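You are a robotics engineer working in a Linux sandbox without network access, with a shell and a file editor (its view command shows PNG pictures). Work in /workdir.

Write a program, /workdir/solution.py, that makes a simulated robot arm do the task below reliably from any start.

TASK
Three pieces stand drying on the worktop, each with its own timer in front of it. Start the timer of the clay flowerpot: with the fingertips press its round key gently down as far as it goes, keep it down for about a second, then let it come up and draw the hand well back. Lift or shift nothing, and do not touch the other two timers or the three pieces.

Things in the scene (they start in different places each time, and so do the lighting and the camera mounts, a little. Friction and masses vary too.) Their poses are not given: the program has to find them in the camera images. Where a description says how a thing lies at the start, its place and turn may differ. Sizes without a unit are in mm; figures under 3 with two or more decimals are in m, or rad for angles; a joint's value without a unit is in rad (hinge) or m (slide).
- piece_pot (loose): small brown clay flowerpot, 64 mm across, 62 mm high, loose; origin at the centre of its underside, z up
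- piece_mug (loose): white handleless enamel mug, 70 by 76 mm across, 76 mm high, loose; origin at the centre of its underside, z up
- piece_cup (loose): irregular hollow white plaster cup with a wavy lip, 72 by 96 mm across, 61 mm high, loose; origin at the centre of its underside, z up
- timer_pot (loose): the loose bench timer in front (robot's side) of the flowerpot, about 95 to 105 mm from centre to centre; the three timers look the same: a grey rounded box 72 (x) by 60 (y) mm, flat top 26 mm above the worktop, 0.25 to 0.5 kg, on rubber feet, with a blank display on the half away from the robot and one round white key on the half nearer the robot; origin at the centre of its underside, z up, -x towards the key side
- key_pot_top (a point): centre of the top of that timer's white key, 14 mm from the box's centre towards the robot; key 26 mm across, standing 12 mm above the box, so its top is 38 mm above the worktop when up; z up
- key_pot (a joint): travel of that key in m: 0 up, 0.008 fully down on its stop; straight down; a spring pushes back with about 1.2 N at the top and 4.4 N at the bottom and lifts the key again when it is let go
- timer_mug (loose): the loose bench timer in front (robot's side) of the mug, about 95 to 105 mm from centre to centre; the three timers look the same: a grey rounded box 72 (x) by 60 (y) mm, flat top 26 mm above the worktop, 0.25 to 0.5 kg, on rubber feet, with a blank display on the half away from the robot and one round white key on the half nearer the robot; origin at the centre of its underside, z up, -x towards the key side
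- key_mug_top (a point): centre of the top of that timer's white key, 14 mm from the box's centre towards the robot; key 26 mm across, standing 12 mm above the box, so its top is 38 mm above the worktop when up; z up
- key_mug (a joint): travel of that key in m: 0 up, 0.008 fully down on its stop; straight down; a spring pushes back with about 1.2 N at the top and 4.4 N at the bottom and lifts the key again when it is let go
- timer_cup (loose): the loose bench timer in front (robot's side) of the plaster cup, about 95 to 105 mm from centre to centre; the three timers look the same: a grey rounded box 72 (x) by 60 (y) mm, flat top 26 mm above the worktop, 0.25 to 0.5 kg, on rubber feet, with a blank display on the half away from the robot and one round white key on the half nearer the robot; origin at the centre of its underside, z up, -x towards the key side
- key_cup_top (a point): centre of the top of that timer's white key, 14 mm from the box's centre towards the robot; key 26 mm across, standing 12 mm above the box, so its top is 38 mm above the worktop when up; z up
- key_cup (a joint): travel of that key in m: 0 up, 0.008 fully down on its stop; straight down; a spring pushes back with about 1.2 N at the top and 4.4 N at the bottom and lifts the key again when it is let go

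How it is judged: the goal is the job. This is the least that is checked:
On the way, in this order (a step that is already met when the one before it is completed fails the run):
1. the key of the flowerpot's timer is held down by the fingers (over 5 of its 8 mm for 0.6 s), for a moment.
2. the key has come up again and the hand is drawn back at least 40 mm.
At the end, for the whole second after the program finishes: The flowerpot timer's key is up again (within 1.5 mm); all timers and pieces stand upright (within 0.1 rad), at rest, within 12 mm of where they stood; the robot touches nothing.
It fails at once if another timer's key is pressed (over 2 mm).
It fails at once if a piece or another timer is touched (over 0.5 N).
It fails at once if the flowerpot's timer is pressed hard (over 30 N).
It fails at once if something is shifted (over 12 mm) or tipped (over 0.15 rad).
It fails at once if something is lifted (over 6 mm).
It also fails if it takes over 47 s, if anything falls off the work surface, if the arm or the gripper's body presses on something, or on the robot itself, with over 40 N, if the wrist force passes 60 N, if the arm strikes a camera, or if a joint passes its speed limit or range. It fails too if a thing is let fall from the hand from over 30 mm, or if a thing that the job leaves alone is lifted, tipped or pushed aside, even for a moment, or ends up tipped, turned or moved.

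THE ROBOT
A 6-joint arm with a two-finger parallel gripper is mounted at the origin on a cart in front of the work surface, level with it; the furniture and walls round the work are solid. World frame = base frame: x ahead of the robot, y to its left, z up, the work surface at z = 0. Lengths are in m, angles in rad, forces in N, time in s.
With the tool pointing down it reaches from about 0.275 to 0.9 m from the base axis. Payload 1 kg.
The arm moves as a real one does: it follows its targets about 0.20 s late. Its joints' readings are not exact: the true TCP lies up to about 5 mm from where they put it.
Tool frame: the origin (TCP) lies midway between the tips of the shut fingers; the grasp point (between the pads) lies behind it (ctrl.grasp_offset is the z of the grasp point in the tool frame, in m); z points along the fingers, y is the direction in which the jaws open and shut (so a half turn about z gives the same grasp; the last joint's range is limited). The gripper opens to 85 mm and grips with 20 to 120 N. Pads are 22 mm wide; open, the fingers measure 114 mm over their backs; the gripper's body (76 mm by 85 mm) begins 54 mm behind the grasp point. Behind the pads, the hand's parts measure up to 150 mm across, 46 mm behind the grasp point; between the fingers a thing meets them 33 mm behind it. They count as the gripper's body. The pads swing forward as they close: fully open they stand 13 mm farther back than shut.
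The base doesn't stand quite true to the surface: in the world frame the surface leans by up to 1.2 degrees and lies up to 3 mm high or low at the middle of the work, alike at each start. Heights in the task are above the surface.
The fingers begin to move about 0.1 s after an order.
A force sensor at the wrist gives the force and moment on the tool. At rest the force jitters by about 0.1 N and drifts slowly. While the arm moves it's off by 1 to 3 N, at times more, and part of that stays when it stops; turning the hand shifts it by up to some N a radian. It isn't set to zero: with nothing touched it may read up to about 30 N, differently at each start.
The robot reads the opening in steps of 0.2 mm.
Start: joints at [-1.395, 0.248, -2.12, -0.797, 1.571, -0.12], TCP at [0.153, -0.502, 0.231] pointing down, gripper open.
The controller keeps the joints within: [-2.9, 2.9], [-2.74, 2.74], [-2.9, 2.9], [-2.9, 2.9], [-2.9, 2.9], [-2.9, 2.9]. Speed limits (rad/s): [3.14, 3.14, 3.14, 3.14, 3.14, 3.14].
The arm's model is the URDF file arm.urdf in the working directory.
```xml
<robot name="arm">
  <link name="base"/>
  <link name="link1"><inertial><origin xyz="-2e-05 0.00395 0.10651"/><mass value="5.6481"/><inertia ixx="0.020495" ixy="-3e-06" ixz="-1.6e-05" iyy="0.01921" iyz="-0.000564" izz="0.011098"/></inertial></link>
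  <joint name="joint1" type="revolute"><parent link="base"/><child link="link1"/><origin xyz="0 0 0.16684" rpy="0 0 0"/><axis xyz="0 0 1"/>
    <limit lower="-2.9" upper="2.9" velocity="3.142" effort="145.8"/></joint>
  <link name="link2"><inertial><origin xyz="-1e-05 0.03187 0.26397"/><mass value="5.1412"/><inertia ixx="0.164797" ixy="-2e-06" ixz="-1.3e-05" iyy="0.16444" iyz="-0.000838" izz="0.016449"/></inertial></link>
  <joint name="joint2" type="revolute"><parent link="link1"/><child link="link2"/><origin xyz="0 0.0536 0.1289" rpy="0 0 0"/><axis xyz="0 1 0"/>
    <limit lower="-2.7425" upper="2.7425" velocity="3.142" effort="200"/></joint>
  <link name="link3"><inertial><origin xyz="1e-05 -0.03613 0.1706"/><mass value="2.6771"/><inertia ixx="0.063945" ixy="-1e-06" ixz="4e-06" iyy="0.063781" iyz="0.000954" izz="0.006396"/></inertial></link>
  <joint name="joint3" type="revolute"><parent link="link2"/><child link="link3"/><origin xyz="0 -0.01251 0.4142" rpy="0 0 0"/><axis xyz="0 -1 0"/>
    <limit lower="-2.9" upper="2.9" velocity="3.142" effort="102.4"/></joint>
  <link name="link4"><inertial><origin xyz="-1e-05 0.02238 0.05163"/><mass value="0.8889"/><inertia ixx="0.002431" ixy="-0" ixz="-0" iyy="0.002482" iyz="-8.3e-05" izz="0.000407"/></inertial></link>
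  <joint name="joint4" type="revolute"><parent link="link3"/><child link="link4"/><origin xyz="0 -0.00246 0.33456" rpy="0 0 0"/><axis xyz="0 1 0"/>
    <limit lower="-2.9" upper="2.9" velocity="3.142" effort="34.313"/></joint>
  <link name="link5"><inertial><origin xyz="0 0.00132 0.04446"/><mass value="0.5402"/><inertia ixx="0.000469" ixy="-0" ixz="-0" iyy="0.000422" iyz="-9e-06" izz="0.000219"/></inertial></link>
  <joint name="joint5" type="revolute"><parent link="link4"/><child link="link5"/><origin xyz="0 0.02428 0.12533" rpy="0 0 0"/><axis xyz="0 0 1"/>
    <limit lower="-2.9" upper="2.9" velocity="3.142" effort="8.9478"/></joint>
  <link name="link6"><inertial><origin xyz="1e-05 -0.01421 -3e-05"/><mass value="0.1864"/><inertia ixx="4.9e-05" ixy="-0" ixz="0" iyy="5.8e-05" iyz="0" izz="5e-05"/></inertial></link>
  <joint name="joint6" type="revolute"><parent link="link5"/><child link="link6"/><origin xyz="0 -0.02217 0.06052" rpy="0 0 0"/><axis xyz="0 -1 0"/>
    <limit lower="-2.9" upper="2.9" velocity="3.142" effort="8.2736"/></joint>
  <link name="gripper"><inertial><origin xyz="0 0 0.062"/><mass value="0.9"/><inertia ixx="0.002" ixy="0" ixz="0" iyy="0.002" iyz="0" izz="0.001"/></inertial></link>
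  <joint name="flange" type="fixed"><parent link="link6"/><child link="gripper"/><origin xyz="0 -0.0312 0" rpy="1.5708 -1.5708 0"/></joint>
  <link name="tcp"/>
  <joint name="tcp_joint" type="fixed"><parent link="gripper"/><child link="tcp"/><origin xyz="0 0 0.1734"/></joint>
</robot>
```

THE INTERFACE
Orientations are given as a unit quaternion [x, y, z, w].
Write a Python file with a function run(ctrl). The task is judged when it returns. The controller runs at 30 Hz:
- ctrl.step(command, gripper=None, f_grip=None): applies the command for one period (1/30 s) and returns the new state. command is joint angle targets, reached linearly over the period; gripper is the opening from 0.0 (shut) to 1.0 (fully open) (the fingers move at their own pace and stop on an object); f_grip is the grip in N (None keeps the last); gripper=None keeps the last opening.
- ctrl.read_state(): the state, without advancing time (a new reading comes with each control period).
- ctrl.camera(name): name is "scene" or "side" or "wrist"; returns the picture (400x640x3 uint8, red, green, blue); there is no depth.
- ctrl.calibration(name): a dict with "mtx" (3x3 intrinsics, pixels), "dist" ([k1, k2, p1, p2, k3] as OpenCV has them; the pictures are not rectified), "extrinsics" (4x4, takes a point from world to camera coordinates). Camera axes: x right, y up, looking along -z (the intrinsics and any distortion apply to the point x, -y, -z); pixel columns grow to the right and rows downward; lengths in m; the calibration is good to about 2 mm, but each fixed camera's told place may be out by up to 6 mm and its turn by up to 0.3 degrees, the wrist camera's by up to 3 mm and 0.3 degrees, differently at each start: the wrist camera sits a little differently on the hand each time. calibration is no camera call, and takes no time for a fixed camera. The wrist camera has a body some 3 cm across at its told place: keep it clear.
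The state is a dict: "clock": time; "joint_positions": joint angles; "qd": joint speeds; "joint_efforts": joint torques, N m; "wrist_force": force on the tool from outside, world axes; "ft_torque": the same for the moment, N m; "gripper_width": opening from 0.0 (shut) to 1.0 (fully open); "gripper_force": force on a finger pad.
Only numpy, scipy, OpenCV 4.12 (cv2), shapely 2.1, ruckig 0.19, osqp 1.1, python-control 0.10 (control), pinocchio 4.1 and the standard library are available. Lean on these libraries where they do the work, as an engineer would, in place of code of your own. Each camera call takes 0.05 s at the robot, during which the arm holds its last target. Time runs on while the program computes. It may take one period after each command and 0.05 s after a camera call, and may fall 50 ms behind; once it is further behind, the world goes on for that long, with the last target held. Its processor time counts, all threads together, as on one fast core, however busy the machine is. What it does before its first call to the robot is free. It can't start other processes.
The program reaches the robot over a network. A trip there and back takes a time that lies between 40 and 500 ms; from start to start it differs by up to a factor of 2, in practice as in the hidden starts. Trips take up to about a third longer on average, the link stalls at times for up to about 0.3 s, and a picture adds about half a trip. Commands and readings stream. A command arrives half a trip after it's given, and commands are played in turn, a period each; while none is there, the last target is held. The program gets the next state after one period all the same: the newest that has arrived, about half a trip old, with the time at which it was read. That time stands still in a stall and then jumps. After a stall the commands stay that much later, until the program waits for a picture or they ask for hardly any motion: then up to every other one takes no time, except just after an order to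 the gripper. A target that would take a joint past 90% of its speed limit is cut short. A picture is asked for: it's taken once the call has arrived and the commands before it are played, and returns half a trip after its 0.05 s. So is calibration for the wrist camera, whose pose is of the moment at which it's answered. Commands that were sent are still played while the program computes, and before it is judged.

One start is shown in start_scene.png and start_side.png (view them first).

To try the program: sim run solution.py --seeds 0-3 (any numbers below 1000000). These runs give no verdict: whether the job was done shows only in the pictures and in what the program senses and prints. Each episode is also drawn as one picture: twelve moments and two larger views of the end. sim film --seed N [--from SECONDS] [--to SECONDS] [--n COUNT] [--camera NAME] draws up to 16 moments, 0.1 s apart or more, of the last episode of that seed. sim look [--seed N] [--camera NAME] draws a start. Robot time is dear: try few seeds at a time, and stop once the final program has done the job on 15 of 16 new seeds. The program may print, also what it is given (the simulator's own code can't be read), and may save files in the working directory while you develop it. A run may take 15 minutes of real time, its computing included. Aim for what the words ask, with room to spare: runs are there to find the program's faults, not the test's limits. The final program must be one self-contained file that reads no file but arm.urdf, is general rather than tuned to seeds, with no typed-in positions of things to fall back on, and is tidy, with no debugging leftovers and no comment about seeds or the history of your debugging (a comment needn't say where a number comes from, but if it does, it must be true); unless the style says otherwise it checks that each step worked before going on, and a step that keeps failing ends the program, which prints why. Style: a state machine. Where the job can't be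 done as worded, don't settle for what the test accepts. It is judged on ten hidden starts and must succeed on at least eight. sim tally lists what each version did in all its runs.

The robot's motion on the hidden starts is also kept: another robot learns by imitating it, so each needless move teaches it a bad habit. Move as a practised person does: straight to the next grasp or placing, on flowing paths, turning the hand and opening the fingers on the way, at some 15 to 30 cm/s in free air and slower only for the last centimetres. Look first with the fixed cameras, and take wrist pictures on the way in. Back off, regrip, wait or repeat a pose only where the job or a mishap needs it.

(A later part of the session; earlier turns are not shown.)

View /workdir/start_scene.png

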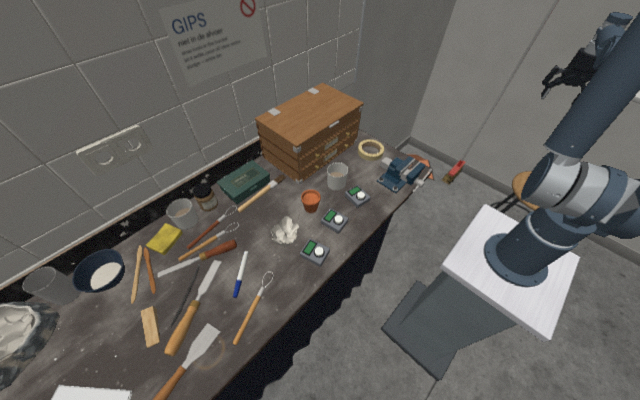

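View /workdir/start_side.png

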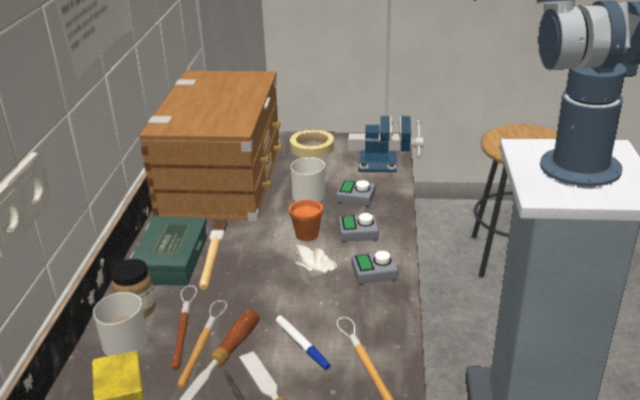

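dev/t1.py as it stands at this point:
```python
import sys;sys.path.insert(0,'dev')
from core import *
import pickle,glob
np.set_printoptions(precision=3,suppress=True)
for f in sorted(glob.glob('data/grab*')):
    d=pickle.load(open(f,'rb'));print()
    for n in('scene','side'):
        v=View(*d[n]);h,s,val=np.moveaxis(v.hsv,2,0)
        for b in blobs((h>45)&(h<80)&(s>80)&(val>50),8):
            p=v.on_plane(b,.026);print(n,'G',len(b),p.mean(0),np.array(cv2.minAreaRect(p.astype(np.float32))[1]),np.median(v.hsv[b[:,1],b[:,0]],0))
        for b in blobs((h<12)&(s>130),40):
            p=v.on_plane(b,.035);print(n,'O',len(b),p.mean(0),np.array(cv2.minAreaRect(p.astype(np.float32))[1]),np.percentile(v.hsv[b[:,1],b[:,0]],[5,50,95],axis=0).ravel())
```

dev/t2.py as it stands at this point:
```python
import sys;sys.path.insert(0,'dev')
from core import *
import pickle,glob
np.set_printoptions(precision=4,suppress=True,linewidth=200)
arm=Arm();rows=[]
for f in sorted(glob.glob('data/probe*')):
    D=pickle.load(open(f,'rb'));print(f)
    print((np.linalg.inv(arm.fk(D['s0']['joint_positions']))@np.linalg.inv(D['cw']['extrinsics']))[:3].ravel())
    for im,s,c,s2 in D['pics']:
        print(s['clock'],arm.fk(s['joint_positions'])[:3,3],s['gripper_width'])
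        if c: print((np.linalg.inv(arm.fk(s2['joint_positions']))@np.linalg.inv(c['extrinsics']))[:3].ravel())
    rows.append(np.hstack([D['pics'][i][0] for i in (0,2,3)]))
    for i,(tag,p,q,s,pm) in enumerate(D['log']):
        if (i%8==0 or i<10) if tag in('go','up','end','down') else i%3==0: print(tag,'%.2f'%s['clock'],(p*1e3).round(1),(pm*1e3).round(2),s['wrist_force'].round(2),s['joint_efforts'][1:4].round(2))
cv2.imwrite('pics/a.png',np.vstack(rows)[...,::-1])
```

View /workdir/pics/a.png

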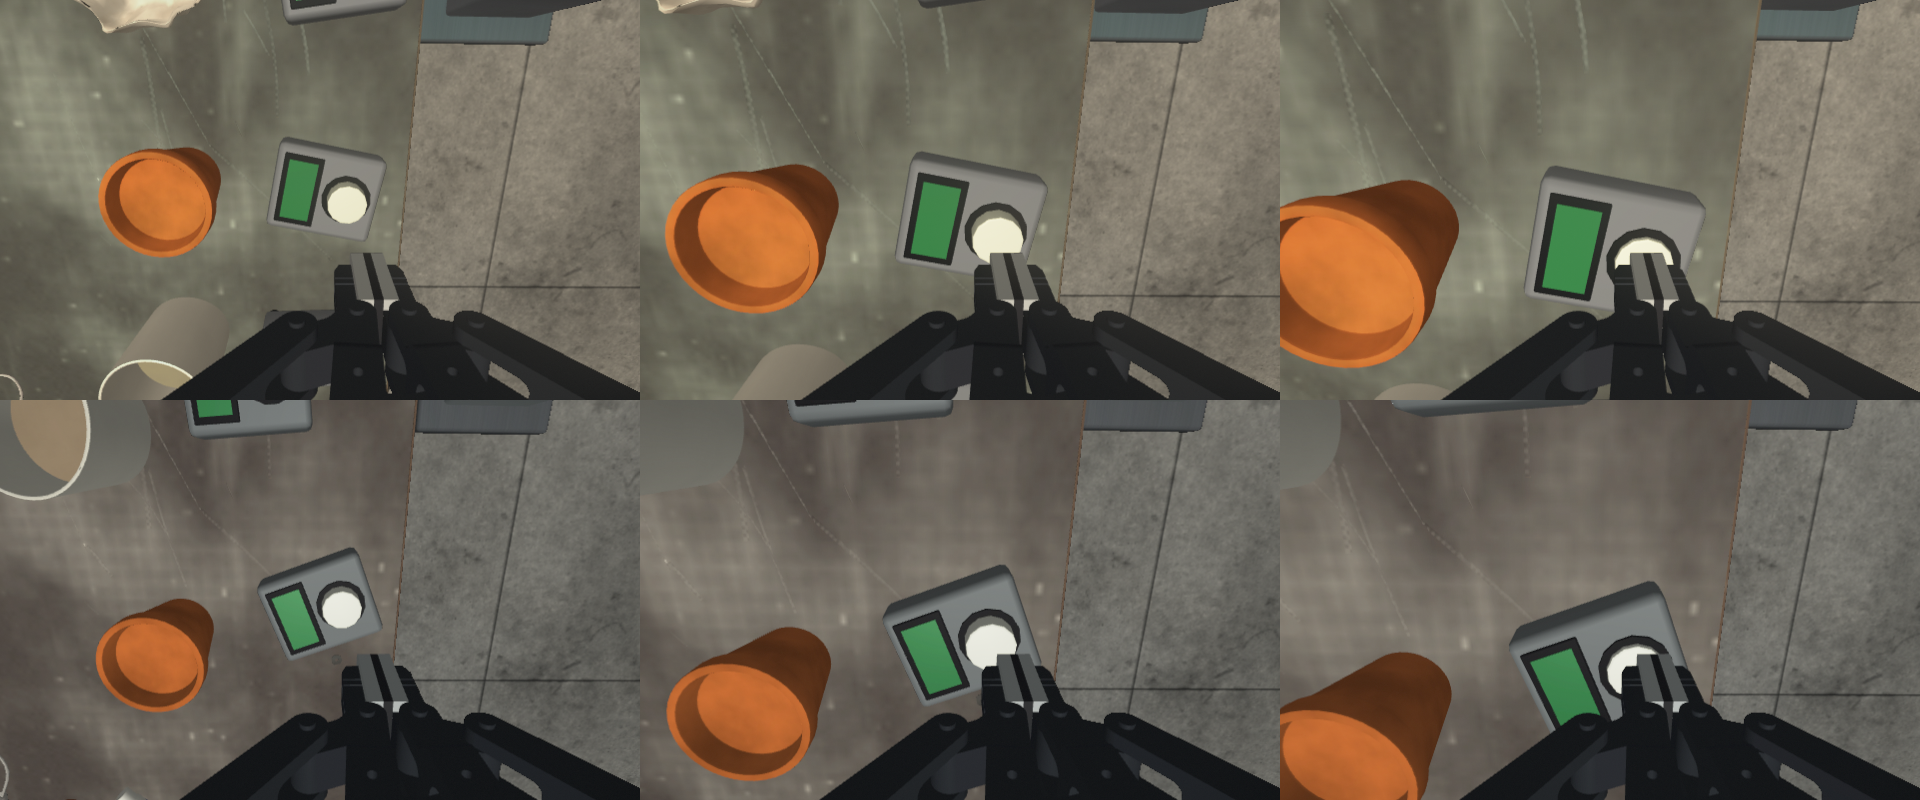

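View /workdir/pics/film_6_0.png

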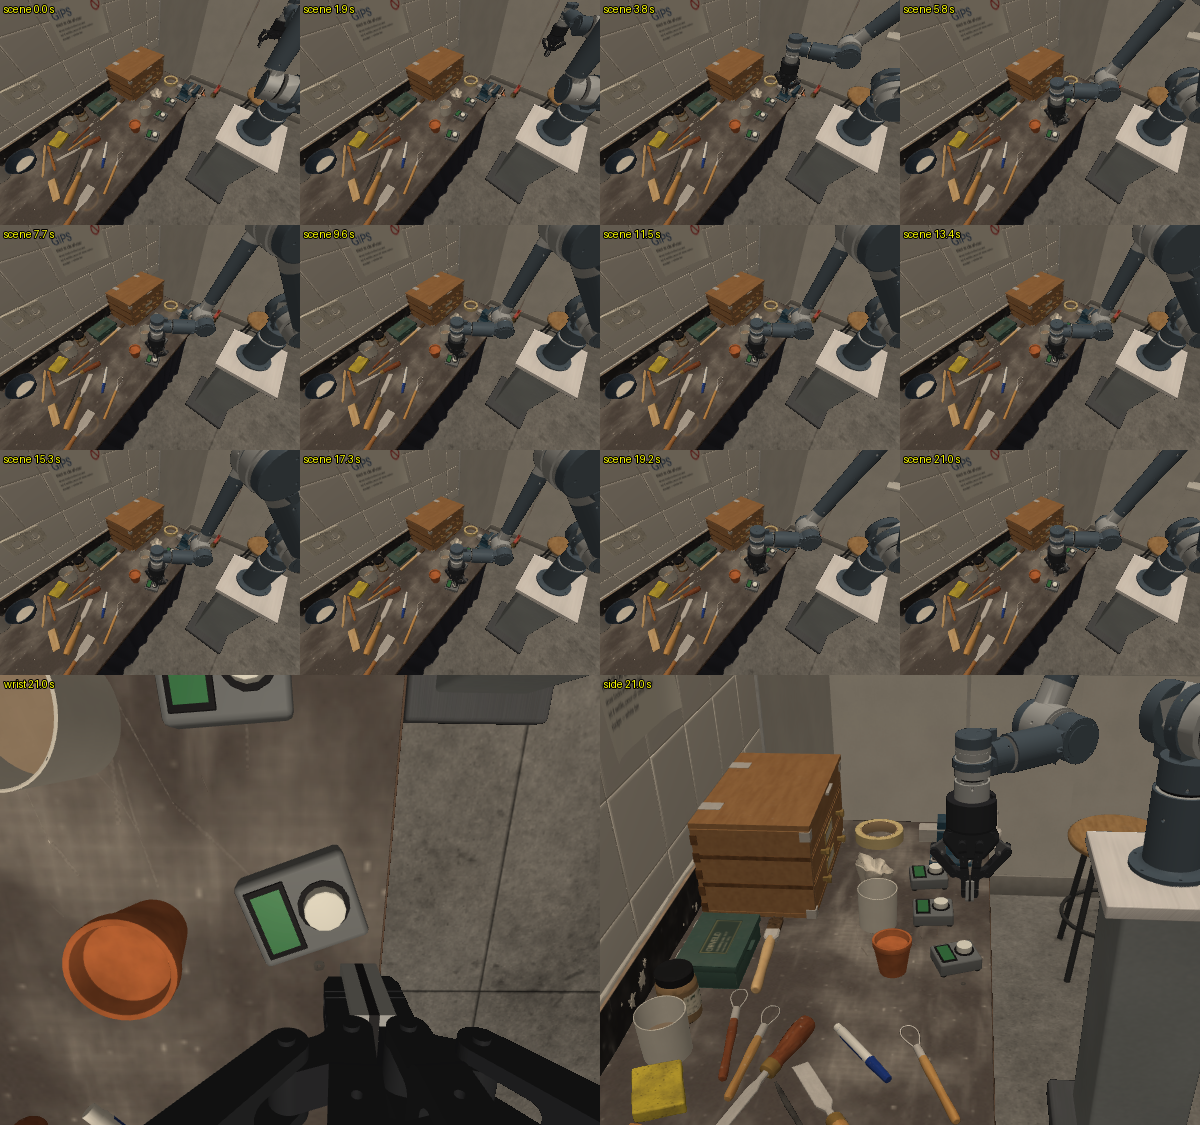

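```bash
cd /workdir; mkdir -p looks; for s in $(seq 10 33); do for c in scene side; do p=$(sim look --seed $s --camera $c | awk '{print $2}'); mv $p looks/${c}_$s.png; done; done; python - <<'E'
import cv2,numpy as np
t=[np.hstack([cv2.imread(f'looks/scene_{s}.png')[130:290,250:410],cv2.imread(f'looks/side_{s}.png')[140:300,255:415]]) for s in range(10,34)]
cv2.imwrite('pics/a.png',cv2.resize(np.vstack([np.hstack(t[i:i+4]) for i in range(0,24,4)]),None,fx=1.5,fy=1.5))
E
```

View /workdir/pics/a.png

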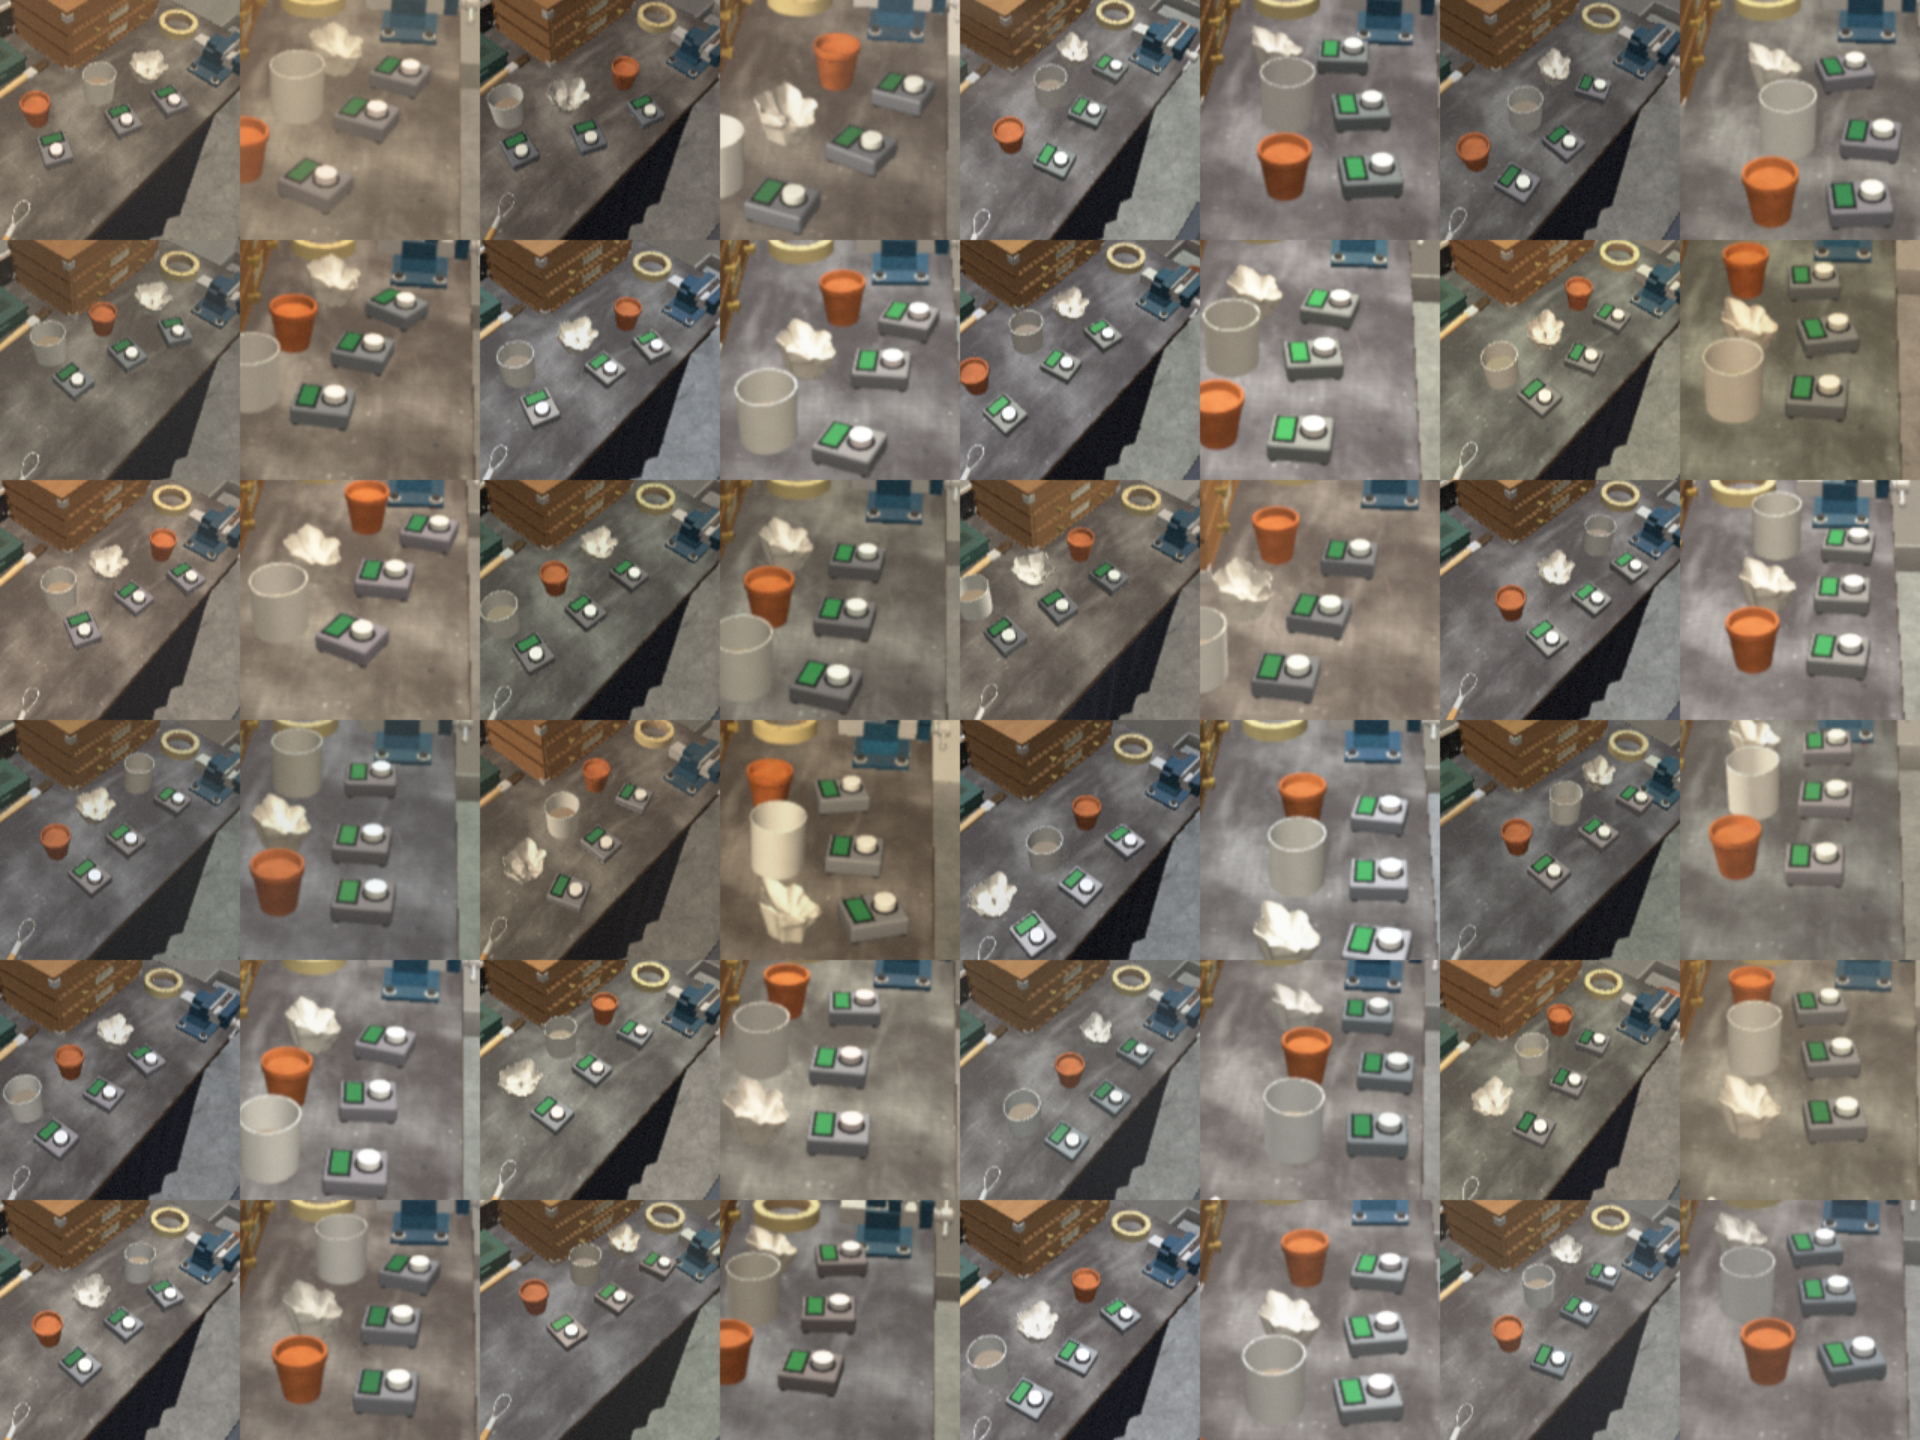

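```bash
cd /workdir; cat > solution.py <<'E'
"""Start the flowerpot's timer: press its key down, hold it, let it up and draw back.

A state machine: look -> approach -> aim -> press -> hold -> withdraw -> confirm.
The fixed cameras pick the timer, one wrist picture on the way in locates its key,
and the wrist force tells where the key's top and its stop are.
"""
from collections import Counter, namedtuple

import cv2
import numpy as np
import pinocchio as pin
import shapely
from ruckig import InputParameter, Ruckig, Trajectory
from scipy.interpolate import BPoly
from scipy.ndimage import gaussian_filter1d, map_coordinates
from scipy.optimize import least_squares
from scipy.spatial.transform import Rotation, Slerp

cv2.setNumThreads(1)

DT = 1 / 30
UP = np.array([0.0, 0.0, 1.0])
TRIES = 3

# The things (m, N)
BOX_TOP = 0.026
KEY_TOP = 0.038
KEY_RADIUS = 0.013
KEY_TRAVEL = 0.008
KEY_TO_BOX = 0.014
KEY_TO_DISPLAY = 0.031
SPRING_TOP, SPRING_BOTTOM = 1.2, 4.4
POT_HEIGHT = 0.062
POT_TO_BOX = 0.100

# The hand points down with its jaws along x, so that its wide side clears the neighbours.
HAND = np.array([[0.0, -1.0, 0.0], [-1.0, 0.0, 0.0], [0.0, 0.0, -1.0]])
GRIP = 20.0

# The motion (m, s, N)
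TRAVEL_SPEED = 0.28
NEAR_SPEED = 0.18
ACCELERATION = 0.5
JERK = 2.0
BASE_CLEARANCE = 0.40   # the way to the bench bows outwards towards this radius
HOVER = 0.090           # height over the key for the wrist picture
FEEL_FROM = 0.010       # height over the key at which the slow descent begins
DRAW_BACK = 0.120
PRESS_SPEED = 0.012
PRESS_BRAKING = 0.05
CREEP_SPEED = 0.0006
STOP_FORCE = 5.8        # more than the spring alone gives: the key is on its stop
SQUEEZE = 0.0008        # the most that the held target lies below the stop
HOLD_TIME = 0.55        # the lag of link and arm makes this up to about a second

Timer = namedtuple("Timer", "key centre")


class StepFailed(Exception):
    """A step did not work; `retry` is the state to go on from, if there is one."""

    def __init__(self, why, retry=None):
        super().__init__(why)
        self.retry = retry


# ---------------------------------------------------------------- vision

class View:
    """A picture and the geometry of the camera that took it."""

    def __init__(self, image, calibration, pose=None):
        if pose is None:
            pose = np.linalg.inv(calibration["extrinsics"])
        self.image = image
        self.hsv = cv2.cvtColor(image, cv2.COLOR_RGB2HSV)
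        self.mtx = np.asarray(calibration["mtx"], float)
        self.dist = np.asarray(calibration["dist"], float)
        self.axes = pose[:3, :3] * [1, -1, -1]
        self.eye = pose[:3, 3]

    def brightness(self, points, z):
        """The least of red, green and blue where the points (..., 2) at height z are seen."""
        flat = points.reshape(-1, 2)
        local = (np.c_[flat, np.full(len(flat), z)] - self.eye) @ self.axes
        pixels = cv2.projectPoints(local, np.zeros(3), np.zeros(3), self.mtx, self.dist)[0][:, 0]
        values = map_coordinates(self.image.min(axis=2), pixels.T[::-1], output=float, order=1)
        return values.reshape(points.shape[:-1])

    def on_plane(self, pixels, z):
        """Where the pixels' rays meet the level plane at height z."""
        pixels = np.array(pixels, float).reshape(-1, 1, 2)
        flat = cv2.undistortPoints(pixels, self.mtx, self.dist)[:, 0]
        rays = np.c_[flat, np.ones(len(flat))] @ self.axes.T
        return (self.eye + rays * (z - self.eye[2]) / rays[:, 2:])[:, :2]

    def patches(self, hsv_low, hsv_high, z, least_pixels):
        """The patches of one colour, as polygons in the level plane at height z."""
        mask = cv2.inRange(self.hsv, hsv_low, hsv_high)
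        for outline in cv2.findContours(mask, cv2.RETR_EXTERNAL, cv2.CHAIN_APPROX_SIMPLE)[0]:
            if cv2.contourArea(outline) >= least_pixels:
                patch = shapely.Polygon(self.on_plane(outline, z)).buffer(1e-4)
                if not patch.is_empty:
                    yield patch


def find_timers(view):
    """The timers, placed by their green displays."""
    timers = []
    for display in view.patches((42, 60, 35), (85, 255, 255), BOX_TOP, 12):
        a, b, c = shapely.get_coordinates(shapely.oriented_envelope(display))[:3]
        short, long = sorted((b - a, c - b), key=np.linalg.norm)
        if 0.011 < np.linalg.norm(short) < 0.030 and 0.030 < np.linalg.norm(long) < 0.052:
            ahead = np.array([long[1], -long[0]]) / np.linalg.norm(long)
            ahead *= np.sign(ahead[0])
            key = np.array(display.centroid.coords[0]) - KEY_TO_DISPLAY * ahead
            timers.append(Timer(key, key + KEY_TO_BOX * ahead))
    return timers


def find_pots(view):
    """Centres of clay-coloured patches as wide as the pot's rim.

    The light shifts the hue that parts clay from wood, so several limits are tried
    and the pot comes up once for each that suits.
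    """
    for hue_limit in range(10, 16):
        for patch in view.patches((0, 105, 35), (hue_limit, 255, 255), POT_HEIGHT, 100):
            if patch.area < 0.02:
                radius = shapely.maximum_inscribed_circle(patch, 0.001)
                if 0.023 < radius.length < 0.040:
                    yield np.array(radius.coords[0])


def find_pot_timer(view):
    """The timer that stands in front of the pot, or None."""
    timers = find_timers(view)
    votes = Counter()
    for pot in find_pots(view):
        for i, timer in enumerate(timers):
            gap = pot - timer.centre
            if abs(np.linalg.norm(gap) - POT_TO_BOX) < 0.018 and gap[0] > abs(gap[1]):
                votes[i] += 1
    ranked = votes.most_common(2)
    if not ranked or (len(ranked) == 2 and ranked[0][1] <= 2 * ranked[1][1]):
        return None
    return timers[ranked[0][0]]


def locate_key(view, guess):
    """The centre of the key's top near `guess` (x, y) in a close view, or None.

    A circle is fitted to the rim, leaving out the arc where the key's white side shows.
    Its apparent size gives the distance from the camera.
    """
    away = guess - view.eye[:2]
    angles = np.arctan2(away[1], away[0]) + np.radians(np.arange(-105, 106, 3))
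    spokes = np.c_[np.cos(angles), np.sin(angles)]
    centre = guess
    for reach in (0.009, 0.002):
        radii = KEY_RADIUS + np.linspace(-reach, reach, 81)
        values = view.brightness(centre + spokes[:, None] * radii[:, None], KEY_TOP)
        sigma = 0.0004 / (radii[1] - radii[0])
        edges = gaussian_filter1d(values, sigma, order=1, mode="nearest").argmin(axis=1)
        rim = centre + spokes * radii[edges, None]
        fit = least_squares(lambda c: np.linalg.norm(rim - c[:2], axis=1) - c[2],
                            [*centre, KEY_RADIUS], loss="cauchy", f_scale=0.0003)
        centre, radius = fit.x[:2], fit.x[2]
    if np.mean(np.abs(fit.fun) < 0.0005) < 0.7 or abs(radius / KEY_RADIUS - 1) > 0.08:
        return None
    return view.eye + (np.r_[centre, KEY_TOP] - view.eye) * KEY_RADIUS / radius


# ---------------------------------------------------------------- touch

def fit_key_contact(heights, forces):
    """The height at which the fingertips met the key, and the force sensor's zero.

    The key's spring law is fitted to the descent so far. Until the key is met,
    the best fit is the lowest height reached.
    """
    heights, forces = np.array(heights), np.array(forces)
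    tops = np.arange(heights.min(), heights.max() + 1e-4, 1e-4)
    depth = tops[:, None] - heights
    spring = np.interp(depth, [0, 2e-4, KEY_TRAVEL], [0, SPRING_TOP, SPRING_BOTTOM])
    rest = forces - spring
    best = rest.var(axis=1).argmin()
    return tops[best], rest[best].mean()


# ---------------------------------------------------------------- motion

def progress(length, speed, end_speed=0.0):
    """The share of a way of this length that is covered after each period."""
    order = InputParameter(1)
    order.target_position, order.target_velocity = [length], [end_speed]
    order.max_velocity, order.max_acceleration, order.max_jerk = [speed], [ACCELERATION], [JERK]
    trajectory = Trajectory(1)
    Ruckig(1).calculate(order, trajectory)
    times = np.linspace(0, trajectory.duration, int(np.ceil(trajectory.duration / DT)) + 1)
    return np.clip([trajectory.at_time(t)[0][0] / length for t in times[1:]], 0, 1)


class Arm:
    """Moves the TCP through the controller and keeps the last target and reading."""

    def __init__(self, ctrl):
        self.ctrl = ctrl
        self.model = pin.buildModelFromUrdf("arm.urdf")
        self.data = self.model.createData()
        self.tcp = self.model.getFrameId("tcp")
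        self.state = ctrl.read_state()
        self.joints = np.array(self.state["joint_positions"])
        start = self.pose()
        self.target, self.rotation = start[:3, 3], start[:3, :3]
        self.lens = ctrl.calibration("wrist")
        self.mount = np.linalg.inv(self.lens["extrinsics"] @ start)
        self.finger_order = {}

    def forward(self, joints):
        pin.framesForwardKinematics(self.model, self.data, np.asarray(joints))
        return self.data.oMf[self.tcp].homogeneous.copy()

    def inverse(self, position, rotation):
        joints = self.joints
        for _ in range(20):
            pose = self.forward(joints)
            error = np.r_[position - pose[:3, 3], pin.log3(rotation @ pose[:3, :3].T)]
            if np.abs(error).max() < 1e-6 and np.all(np.abs(joints) < self.model.upperPositionLimit):
                return joints
            jacobian = pin.computeFrameJacobian(self.model, self.data, joints, self.tcp,
                                                pin.LOCAL_WORLD_ALIGNED)
            joints = joints + np.linalg.solve(jacobian, error)
        raise StepFailed(f"the arm cannot reach {np.round(position, 3)}")

    def pose(self):
        return self.forward(self.state["joint_positions"])

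    def wrist_view(self):
        image = self.ctrl.camera("wrist")
        self.state = self.ctrl.read_state()
        return View(image, self.lens, self.pose() @ self.mount)

    def shut_fingers(self):
        """The order goes out with the next step."""
        self.finger_order = {"gripper": 0.0, "f_grip": GRIP}

    def step(self, position):
        self.joints = self.inverse(position, self.rotation)
        self.target = position
        self.state = self.ctrl.step(self.joints, **self.finger_order)
        self.finger_order = {}

    def glide(self, points, speed, end_speed=0.0):
        """Follow the Bezier curve from the last target over `points`, turning to HAND on the way."""
        curve = BPoly(np.array([self.target, *points])[:, None], [0, 1])
        knots = np.linspace(0, 1, 400)
        arc = np.r_[0, np.linalg.norm(np.diff(curve(knots), axis=0), axis=1).cumsum()]
        turn = Slerp([0, 1], Rotation.from_matrix([self.rotation, HAND]))
        for share in progress(arc[-1], speed, end_speed):
            self.rotation = turn(share).as_matrix()
            self.step(curve(np.interp(share * arc[-1], arc, knots)))


# ---------------------------------------------------------------- the job

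class Job:
    """Each state is a method that returns the next state or raises StepFailed."""

    def __init__(self, ctrl):
        self.ctrl = ctrl
        self.arm = Arm(ctrl)
        self.key = None         # centre of the top of the key
        self.force_zero = None

    def run(self):
        failures = Counter()
        state = self.look
        while state is not None:
            try:
                state = state()
            except StepFailed as failure:
                print(f"{state.__name__}: {failure}")
                failures[state] += 1
                if failure.retry is None or failures[state] >= TRIES:
                    self.clear_the_key()
                    print(f"Gave up in '{state.__name__}': {failure}")
                    return
                state = failure.retry
        print("Done: the key was held on its stop and is up again.")

    def pressing_force(self):
        return self.arm.state["wrist_force"][2] - self.force_zero

    def clear_the_key(self):
        """Rise straight to the hovering height if the hand is well below it."""
        if self.key is not None and self.arm.target[2] < self.key[2] + HOVER / 2:
            self.arm.glide([np.r_[self.arm.target[:2], self.key[2] + HOVER]], NEAR_SPEED)

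    def look(self):
        """Pick the pot's timer with the fixed cameras."""
        views = [View(self.ctrl.camera(name), self.ctrl.calibration(name))
                 for name in ("scene", "side")]
        keys = [timer.key for timer in map(find_pot_timer, views) if timer is not None]
        if not keys:
            raise StepFailed("no timer is seen in front of a flowerpot", self.look)
        if np.linalg.norm(keys[0] - keys[-1]) > 0.045:
            raise StepFailed("the fixed cameras pick different timers", self.look)
        self.key = np.r_[np.mean(keys, axis=0), KEY_TOP]
        return self.approach

    def approach(self):
        """Sweep over the clutter and curve down to above the key, shutting the fingers."""
        start = self.arm.target
        above = np.r_[self.key[:2], start[2]]
        midway = (start + above) / 2
        midway[:2] *= max(1.0, BASE_CLEARANCE / np.linalg.norm(midway[:2]))
        self.arm.shut_fingers()
        self.arm.glide([midway, above, self.key + HOVER * UP], TRAVEL_SPEED)
        return self.aim

    def aim(self):
        """See from close by that this is the pot's timer, and just where its key is."""
        view = self.arm.wrist_view()
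        if self.arm.state["gripper_width"] > 0.05:
            raise StepFailed("the fingers are not shut", self.aim)
        if np.linalg.norm(self.arm.pose()[:3, 3] - self.arm.target) > 0.010:
            raise StepFailed("the hand has not arrived over the key", self.aim)
        timer = find_pot_timer(view)
        if timer is None or np.linalg.norm(timer.key - self.key[:2]) > 0.040:
            raise StepFailed("the pot's timer is not seen under the hand", self.aim)
        key = locate_key(view, timer.key)
        if key is None:
            raise StepFailed("the timer's key cannot be made out", self.aim)
        self.key = key
        return self.press

    def press(self):
        """Come down on the key and push it to its stop.

        The link is too slow to halt on feeling the stop, so the target slows to a creep
        one key travel below the key's top or, until that is felt, below the fingertips.
        """
        arm = self.arm
        entry = self.key + FEEL_FROM * UP
        arm.glide([entry + 0.6 * (arm.target[2] - entry[2]) * UP, entry], NEAR_SPEED, PRESS_SPEED)
        top, self.force_zero = entry[2], arm.state["wrist_force"][2]
        heights, forces = [], []
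        while self.pressing_force() < STOP_FORCE:
            if arm.target[2] < self.key[2] - KEY_TRAVEL - FEEL_FROM:
                raise StepFailed("the key's stop was not felt", self.back_off)
            room = max(arm.target[2] - (top - KEY_TRAVEL), 0.0)
            speed = np.clip(np.sqrt(2 * PRESS_BRAKING * room), CREEP_SPEED, PRESS_SPEED)
            arm.step(arm.target - speed * DT * UP)
            height = arm.pose()[2, 3]
            if height < entry[2]:
                heights.append(height)
                forces.append(arm.state["wrist_force"][2])
                top, self.force_zero = fit_key_contact(heights, forces)
        if not heights or top - heights[-1] < 0.8 * KEY_TRAVEL:
            raise StepFailed("the fingertips met something that does not give", self.back_off)
        return self.hold

    def hold(self):
        """Keep the key on its stop."""
        arm = self.arm
        seat = np.r_[arm.target[:2], max(arm.target[2], arm.pose()[2, 3] - SQUEEZE)]
        until = arm.state["clock"] + HOLD_TIME
        forces = []
        while arm.state["clock"] < until:
            arm.step(seat)
            forces.append(self.pressing_force())
        if np.median(forces) < SPRING_BOTTOM:
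            raise StepFailed("the key did not stay down", self.back_off)
        return self.withdraw

    def withdraw(self):
        """Let the key up and draw the hand back, in one rise."""
        self.arm.glide([self.arm.target + DRAW_BACK * UP], NEAR_SPEED)
        return self.confirm

    def confirm(self):
        """See that the hand is clear and the key stands as it stood before."""
        view = self.arm.wrist_view()
        if self.arm.pose()[2, 3] < self.key[2] + HOVER:
            raise StepFailed("the hand is not drawn back", self.confirm)
        key = locate_key(view, self.key[:2])
        if key is None or np.linalg.norm(key - self.key) > 0.6 * KEY_TRAVEL:
            raise StepFailed("the key is not seen back in its place", self.confirm)
        return None

    def back_off(self):
        """After a failed press, rise and aim afresh."""
        self.clear_the_key()
        return self.aim


def run(ctrl):
    Job(ctrl).run()
E
cat > dev/t3.py <<'E'
import sys;sys.path.insert(0,'.')
from solution import *
import pickle,glob,time
np.set_printoptions(precision=4,suppress=True,linewidth=200)
G=[pickle.load(open(f,'rb')) for f in sorted(glob.glob('data/grab*'))]
def rep(name,im,c):
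    v=View(im,c);t0=time.process_time();t=find_pot_timer(v);dt=time.process_time()-t0
    P=list(find_pots(v));T=find_timers(v)
    near=[p for p in P if t is not None and np.linalg.norm(p-t.centre)<.125]
    d=np.mean(near,0)-t.centre if near else np.zeros(2)
    return f"{name} T{len(T)} P{len(near)}/{len(P)} key {None if t is None else t.key} d {np.linalg.norm(d):.3f} ang {np.degrees(np.arctan2(d[1],d[0])):4.0f} {dt*1e3:.0f}ms"
for d in G: print(*[rep(n,*d[n]) for n in('scene','side')],sep=' | ')
for s in range(10,34): print(s,*[rep(n,cv2.imread(f'looks/{n}_{s}.png')[...,::-1].copy(),G[0][n][1]) for n in('scene','side')],sep=' | ')
m=pin.buildModelFromUrdf('arm.urdf');da=m.createData()
for f in sorted(glob.glob('data/probe*')):
    D=pickle.load(open(f,'rb'))
    for i in(0,1,4):
        im,s,c,s2=D['pics'][i]
        def fk(q): pin.framesForwardKinematics(m,da,q);return da.oMf[m.getFrameId('tcp')].homogeneous.copy()
        v=View(im,D['cw'],fk(s['joint_positions'])@np.linalg.inv(D['cw']['extrinsics']@fk(D['s0']['joint_positions'])))
        t0=time.process_time();t=find_pot_timer(v);k=locate_key(v,t.key);print(D['key'],t.key,k,time.process_time()-t0,len(list(find_pots(v))))
    L=[(pm[2],s['wrist_force'][2]) for tag,p,q,s,pm in D['log'] if tag=='press' and pm[2]<.046]
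    print(fit_key_contact(*zip(*L[:-6])))
# vise top by triangulation
E
python dev/t3.py
```

```text
scene T3 P5/5 key [0.4136 0.333 ] d 0.094 ang   -1 30ms | side T4 P5/5 key [0.4104 0.3282] d 0.095 ang    2 27ms
scene T3 P5/5 key [0.4534 0.1069] d 0.094 ang    2 26ms | side T4 P4/4 key [0.464  0.1173] d 0.096 ang    4 23ms
scene T3 P6/6 key [0.4059 0.3598] d 0.101 ang   15 21ms | side T3 P5/5 key [0.409  0.3744] d 0.103 ang   16 28ms
scene T3 P6/6 key [0.4529 0.2576] d 0.095 ang  -11 26ms | side T3 P5/5 key [0.4503 0.2463] d 0.099 ang  -11 28ms
10 | scene T3 P6/6 key [0.5433 0.4399] d 0.093 ang  -20 27ms | side T3 P5/5 key [0.5252 0.4213] d 0.095 ang  -19 28ms
11 | scene T3 P5/5 key [0.4344 0.2057] d 0.097 ang  -23 29ms | side T3 P6/6 key [0.398  0.2069] d 0.098 ang  -20 26ms
12 | scene T3 P6/6 key [0.4633 0.3953] d 0.098 ang   18 23ms | side T4 P6/6 key [0.4126 0.3932] d 0.101 ang   11 29ms
13 | scene T3 P6/6 key [0.4539 0.4552] d 0.098 ang   11 24ms | side T3 P5/5 key [0.4013 0.4479] d 0.101 ang   11 27ms
14 | scene T3 P3/3 key [0.4906 0.2683] d 0.094 ang  -14 22ms | side T3 P5/5 key [0.4769 0.2581] d 0.099 ang  -19 29ms
15 | scene T3 P6/6 key [0.4325 0.1888] d 0.087 ang  -14 26ms | side T3 P5/5 key [0.3907 0.173 ] d 0.093 ang  -10 26ms
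16 | scene T3 P6/6 key [0.5134 0.4861] d 0.093 ang   -4 28ms | side T3 P5/5 key [0.492  0.4444] d 0.099 ang   -6 27ms
17 | scene T3 P5/5 key [0.4825 0.1092] d 0.092 ang    8 29ms | side T4 P5/5 key [0.4718 0.0603] d 0.098 ang   14 37ms
18 | scene T3 P6/7 key [0.4225 0.1431] d 0.090 ang  -16 23ms | side T3 P6/7 key [0.3905 0.0929] d 0.092 ang  -16 18ms
19 | scene T3 P5/5 key [0.4937 0.3346] d 0.093 ang   -3 17ms | side T3 P5/5 key [0.4703 0.3179] d 0.095 ang   -3 17ms
20 | scene T3 P6/6 key [0.4851 0.2008] d 0.098 ang  -11 17ms | side T3 P5/5 key [0.4449 0.1666] d 0.103 ang   -9 15ms
21 | scene T3 P6/6 key [0.4481 0.3805] d 0.097 ang    0 17ms | side T3 P5/5 key [0.4264 0.3964] d 0.101 ang    4 19ms
22 | scene T3 P6/6 key [0.4763 0.3999] d 0.094 ang   -1 14ms | side T3 P5/5 key [0.4676 0.4087] d 0.100 ang    2 18ms
23 | scene T3 P6/6 key [0.5136 0.1355] d 0.099 ang   14 26ms | side T3 P5/5 key [0.484  0.1558] d 0.099 ang   17 18ms
24 | scene T4 P5/6 key [0.4175 0.2318] d 0.100 ang    5 21ms | side T3 P5/5 key [0.402  0.2091] d 0.103 ang    8 19ms
25 | scene T3 P5/5 key [0.4556 0.3656] d 0.093 ang   -4 18ms | side T5 P5/5 key [0.4582 0.3275] d 0.098 ang    3 18ms
26 | scene T3 P6/6 key [0.4924 0.337 ] d 0.094 ang    1 16ms | side T3 P5/5 key [0.4663 0.3218] d 0.101 ang   -6 20ms
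27 | scene T3 P5/5 key [0.52   0.1244] d 0.091 ang    4 16ms | side T3 P5/5 key [0.4699 0.0788] d 0.096 ang   -2 17ms
28 | scene T3 P5/5 key [0.4139 0.2827] d 0.097 ang   10 11ms | side T3 P5/5 key [0.3936 0.2498] d 0.103 ang    5 21ms
29 | scene T3 P5/6 key [0.506  0.1494] d 0.090 ang   11 18ms | side T3 P5/5 key [0.4623 0.0783] d 0.096 ang    2 16ms
30 | scene T3 P5/5 key [0.4758 0.4255] d 0.095 ang   -3 16ms | side T3 P5/5 key [0.44   0.4288] d 0.100 ang   -2 24ms
31 | scene T3 P6/6 key [0.5237 0.3583] d 0.098 ang   -2 17ms | side T3 P5/5 key [0.5073 0.3916] d 0.099 ang    1 20ms
32 | scene T3 P6/6 key [0.4348 0.2236] d 0.098 ang    0 16ms | side T3 P6/6 key [0.4034 0.1492] d 0.102 ang    5 20ms
33 | scene T3 P6/6 key [0.4391 0.3729] d 0.096 ang   16 13ms | side T3 P6/6 key [0.4118 0.3591] d 0.101 ang   13 20ms
[0.4136 0.3319] [0.4174 0.3304] [0.4157 0.3347 0.0235] 0.03146498899999983 3
[0.4136 0.3319] [0.4168 0.3304] [0.4149 0.3339 0.0261] 0.027877472000000125 3
[0.4136 0.3319] [0.4168 0.3305] [0.4149 0.3338 0.0266] 0.028451126000000215 3
(np.float64(0.03594888255199829), np.float64(-5.742582170373465))
[0.4065 0.3578] [0.4136 0.3597] [0.412  0.3637 0.0244] 0.02638204700000024 5
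[0.4065 0.3578] [0.4132 0.3597] [0.4115 0.3631 0.0261] 0.024763023000000217 5
[0.4065 0.3578] [0.4131 0.36  ] [0.4114 0.3631 0.026 ] 0.025450082999999957 5
(np.float64(0.03544060322339489), np.float64(-22.616415299871985))
```

```bash
cd /workdir; cat > dev/t4.py <<'E'
import sys;sys.path.insert(0,'.')
from solution import *
import pickle,glob,time
np.set_printoptions(precision=4,suppress=True,linewidth=200)
m=pin.buildModelFromUrdf('arm.urdf');da=m.createData()
def fk(q): pin.framesForwardKinematics(m,da,q);return da.oMf[m.getFrameId('tcp')].homogeneous.copy()
rows=[]
for f in sorted(glob.glob('data/probe*')):
    D=pickle.load(open(f,'rb'));V=[]
    for i in(1,2,3,4):
        im,s,c,s2=D['pics'][i]
        V.append(View(im,D['cw'],fk(s2['joint_positions'])@np.linalg.inv(D['cw']['extrinsics']@fk(D['s0']['joint_positions']))))
    for z in(.014,.018,.022,.026,.030):
        o=[]
        for v in V:
            P=[p for p in v.patches((42,60,35),(85,255,255),z,200) if np.linalg.norm(np.array(p.centroid.coords[0])-D['key'])<.05][0]
            o.append((np.array(P.centroid.coords[0])*1e3).round(1))
        print(z,*o)
    rows.append(np.hstack([cv2.resize(D['pics'][i][0][165:275,300:410],None,fx=5,fy=5,interpolation=cv2.INTER_NEAREST) for i in(1,2,3)]))
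cv2.imwrite('pics/a.png',np.vstack(rows)[...,::-1])
E
python dev/t4.py
```

View /workdir/pics/a.png

```text
0.014 [447.8 327.8] [448.  328.2] [448.  329.9] [447.8 327.9]
0.018 [447.5 326.5] [447.7 326.5] [447.7 327.9] [447.6 326.7]
0.022 [447.3 325.3] [447.4 324.9] [447.3 325.9] [447.4 325.4]
0.026 [447.1 324. ] [447.1 323.3] [447.  323.9] [447.2 324.2]
0.03 [446.9 322.8] [446.8 321.6] [446.6 321.8] [447. 323.]
0.014 [443.  375.3] [443. 376.] [444.2 374.7] [443.  375.4]
0.018 [442.7 373.7] [442.6 373.9] [443.8 372.2] [442.7 373.8]
0.022 [442.5 372.1] [442.3 371.8] [443.3 369.7] [442.5 372.2]
0.026 [442.2 370.5] [442.  369.7] [442.9 367.1] [442.2 370.7]
0.03 [441.9 368.8] [441.6 367.6] [442.5 364.6] [442.  369.1]
```

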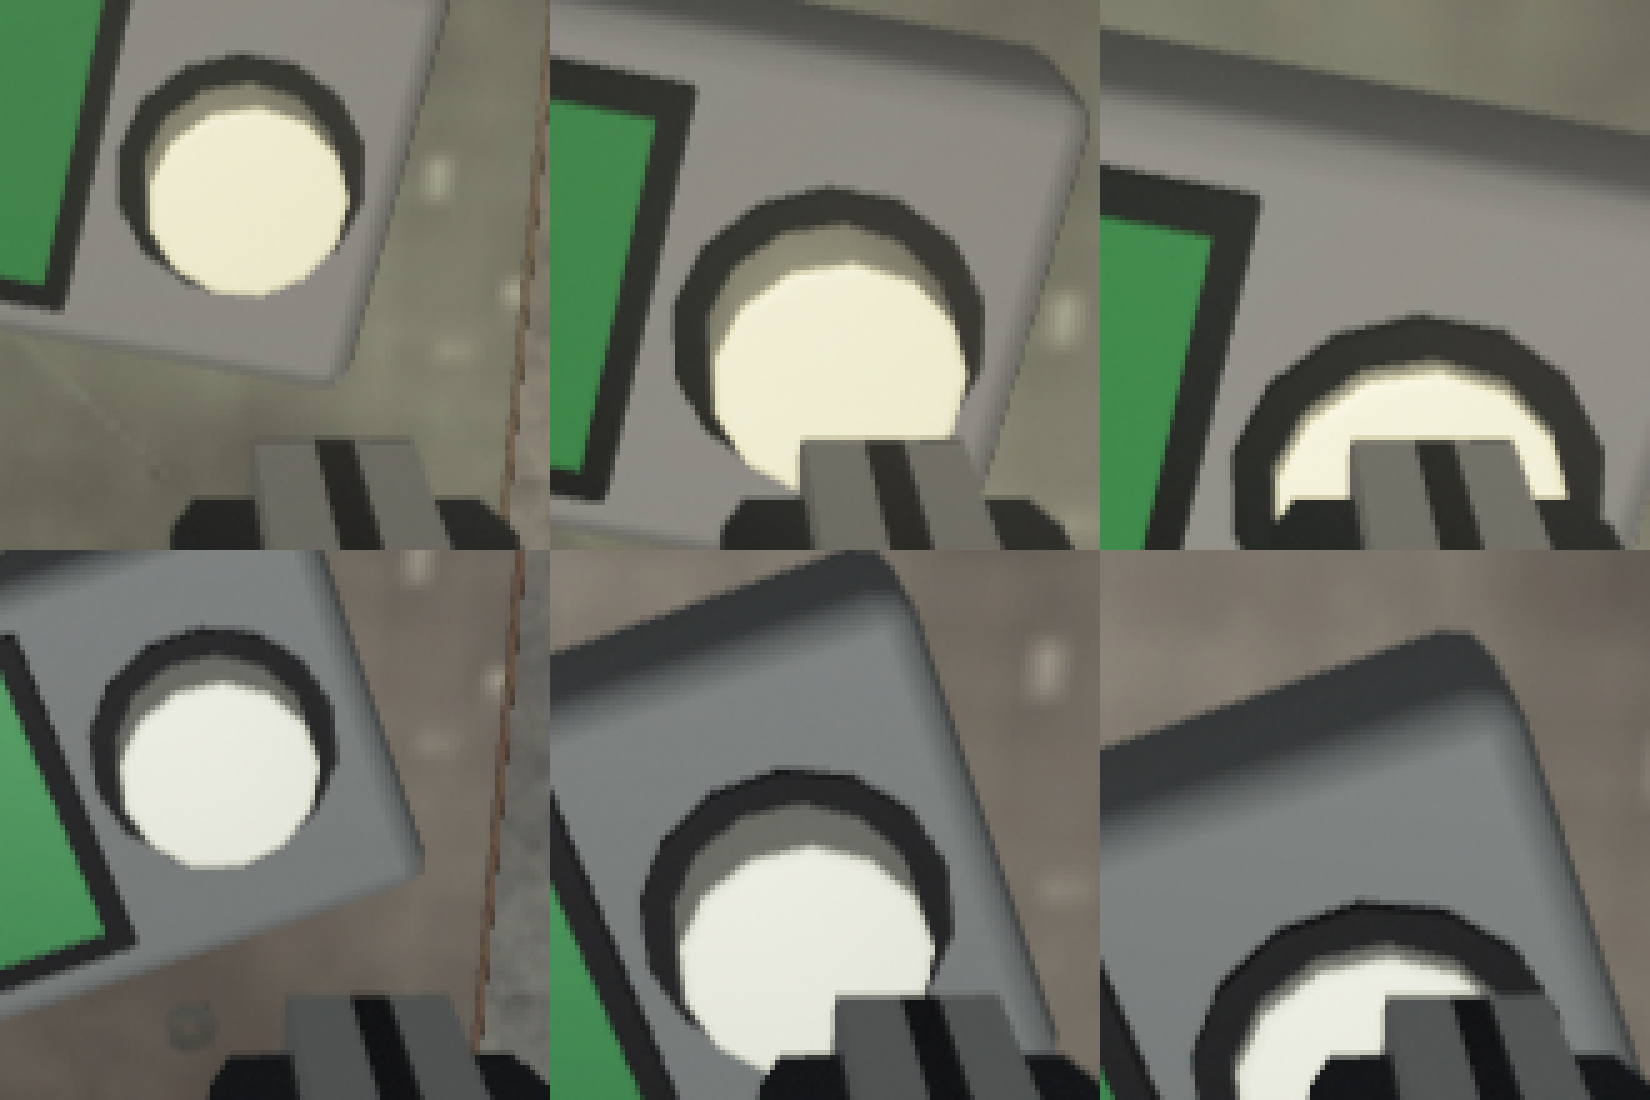

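```bash
cd /workdir; cat > dev/t5.py <<'E'
exec(open('dev/t4.py').read().split('rows=[]')[0])
for f in sorted(glob.glob('data/probe*')):
    D=pickle.load(open(f,'rb'));V=[]
    for i in(1,2,3,4):
        im,s,c,s2=D['pics'][i]
        V.append(View(im,D['cw'],fk(s2['joint_positions'])@np.linalg.inv(D['cw']['extrinsics']@fk(D['s0']['joint_positions']))))
    for z in(.014,.018,.022,.026,.030):
        o=[]
        for v in V:
            P=[p for p in v.patches((42,60,35),(85,255,255),z,200) if np.linalg.norm(np.array(p.centroid.coords[0])-D['key'])<.05][0]
            g=v.image[...,1].astype(float)-v.image[...,0]
            yy,xx=np.mgrid[:400,:640];p=v.on_plane(np.c_[xx.ravel(),yy.ravel()],z).reshape(400,640,2)
            a=np.gradient(p,axis=0);b=np.gradient(p,axis=1);A=abs(a[...,0]*b[...,1]-a[...,1]*b[...,0])
            inn=shapely.contains_xy(P.buffer(-.002),p[...,0],p[...,1]);out=shapely.contains_xy(P.buffer(.0013),p[...,0],p[...,1])
            ring=shapely.contains_xy(P.buffer(.0019),p[...,0],p[...,1])&~out
            w=np.clip((g-np.median(g[ring]))/(np.median(g[inn])-np.median(g[ring])),0,1);w[inn]=1
            o.append(round(np.sqrt((w*A*out).sum())*1e3,2))
        print(z,*o)
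D=pickle.load(open(sorted(glob.glob('data/grab*'))[1],'rb'))
cv2.imwrite('pics/a.png',np.hstack([cv2.resize(D['scene'][0][130:210,350:440],None,fx=8,fy=8),cv2.resize(D['side'][0][110:190,350:440],None,fx=8,fy=8)])[...,::-1])
E
python dev/t5.py
```

View /workdir/pics/a.png

```text
0.014 29.0 29.13 29.83 29.06
0.018 28.51 28.51 29.06 28.6
0.022 28.03 27.88 28.29 28.13
0.026 27.55 27.26 27.49 27.66
0.03 27.07 26.63 26.76 27.2
0.014 29.1 29.31 27.35 29.13
0.018 28.61 28.68 26.64 28.66
0.022 28.13 28.05 25.94 28.19
0.026 27.65 27.42 25.23 27.72
0.03 27.17 26.79 24.53 27.26
```

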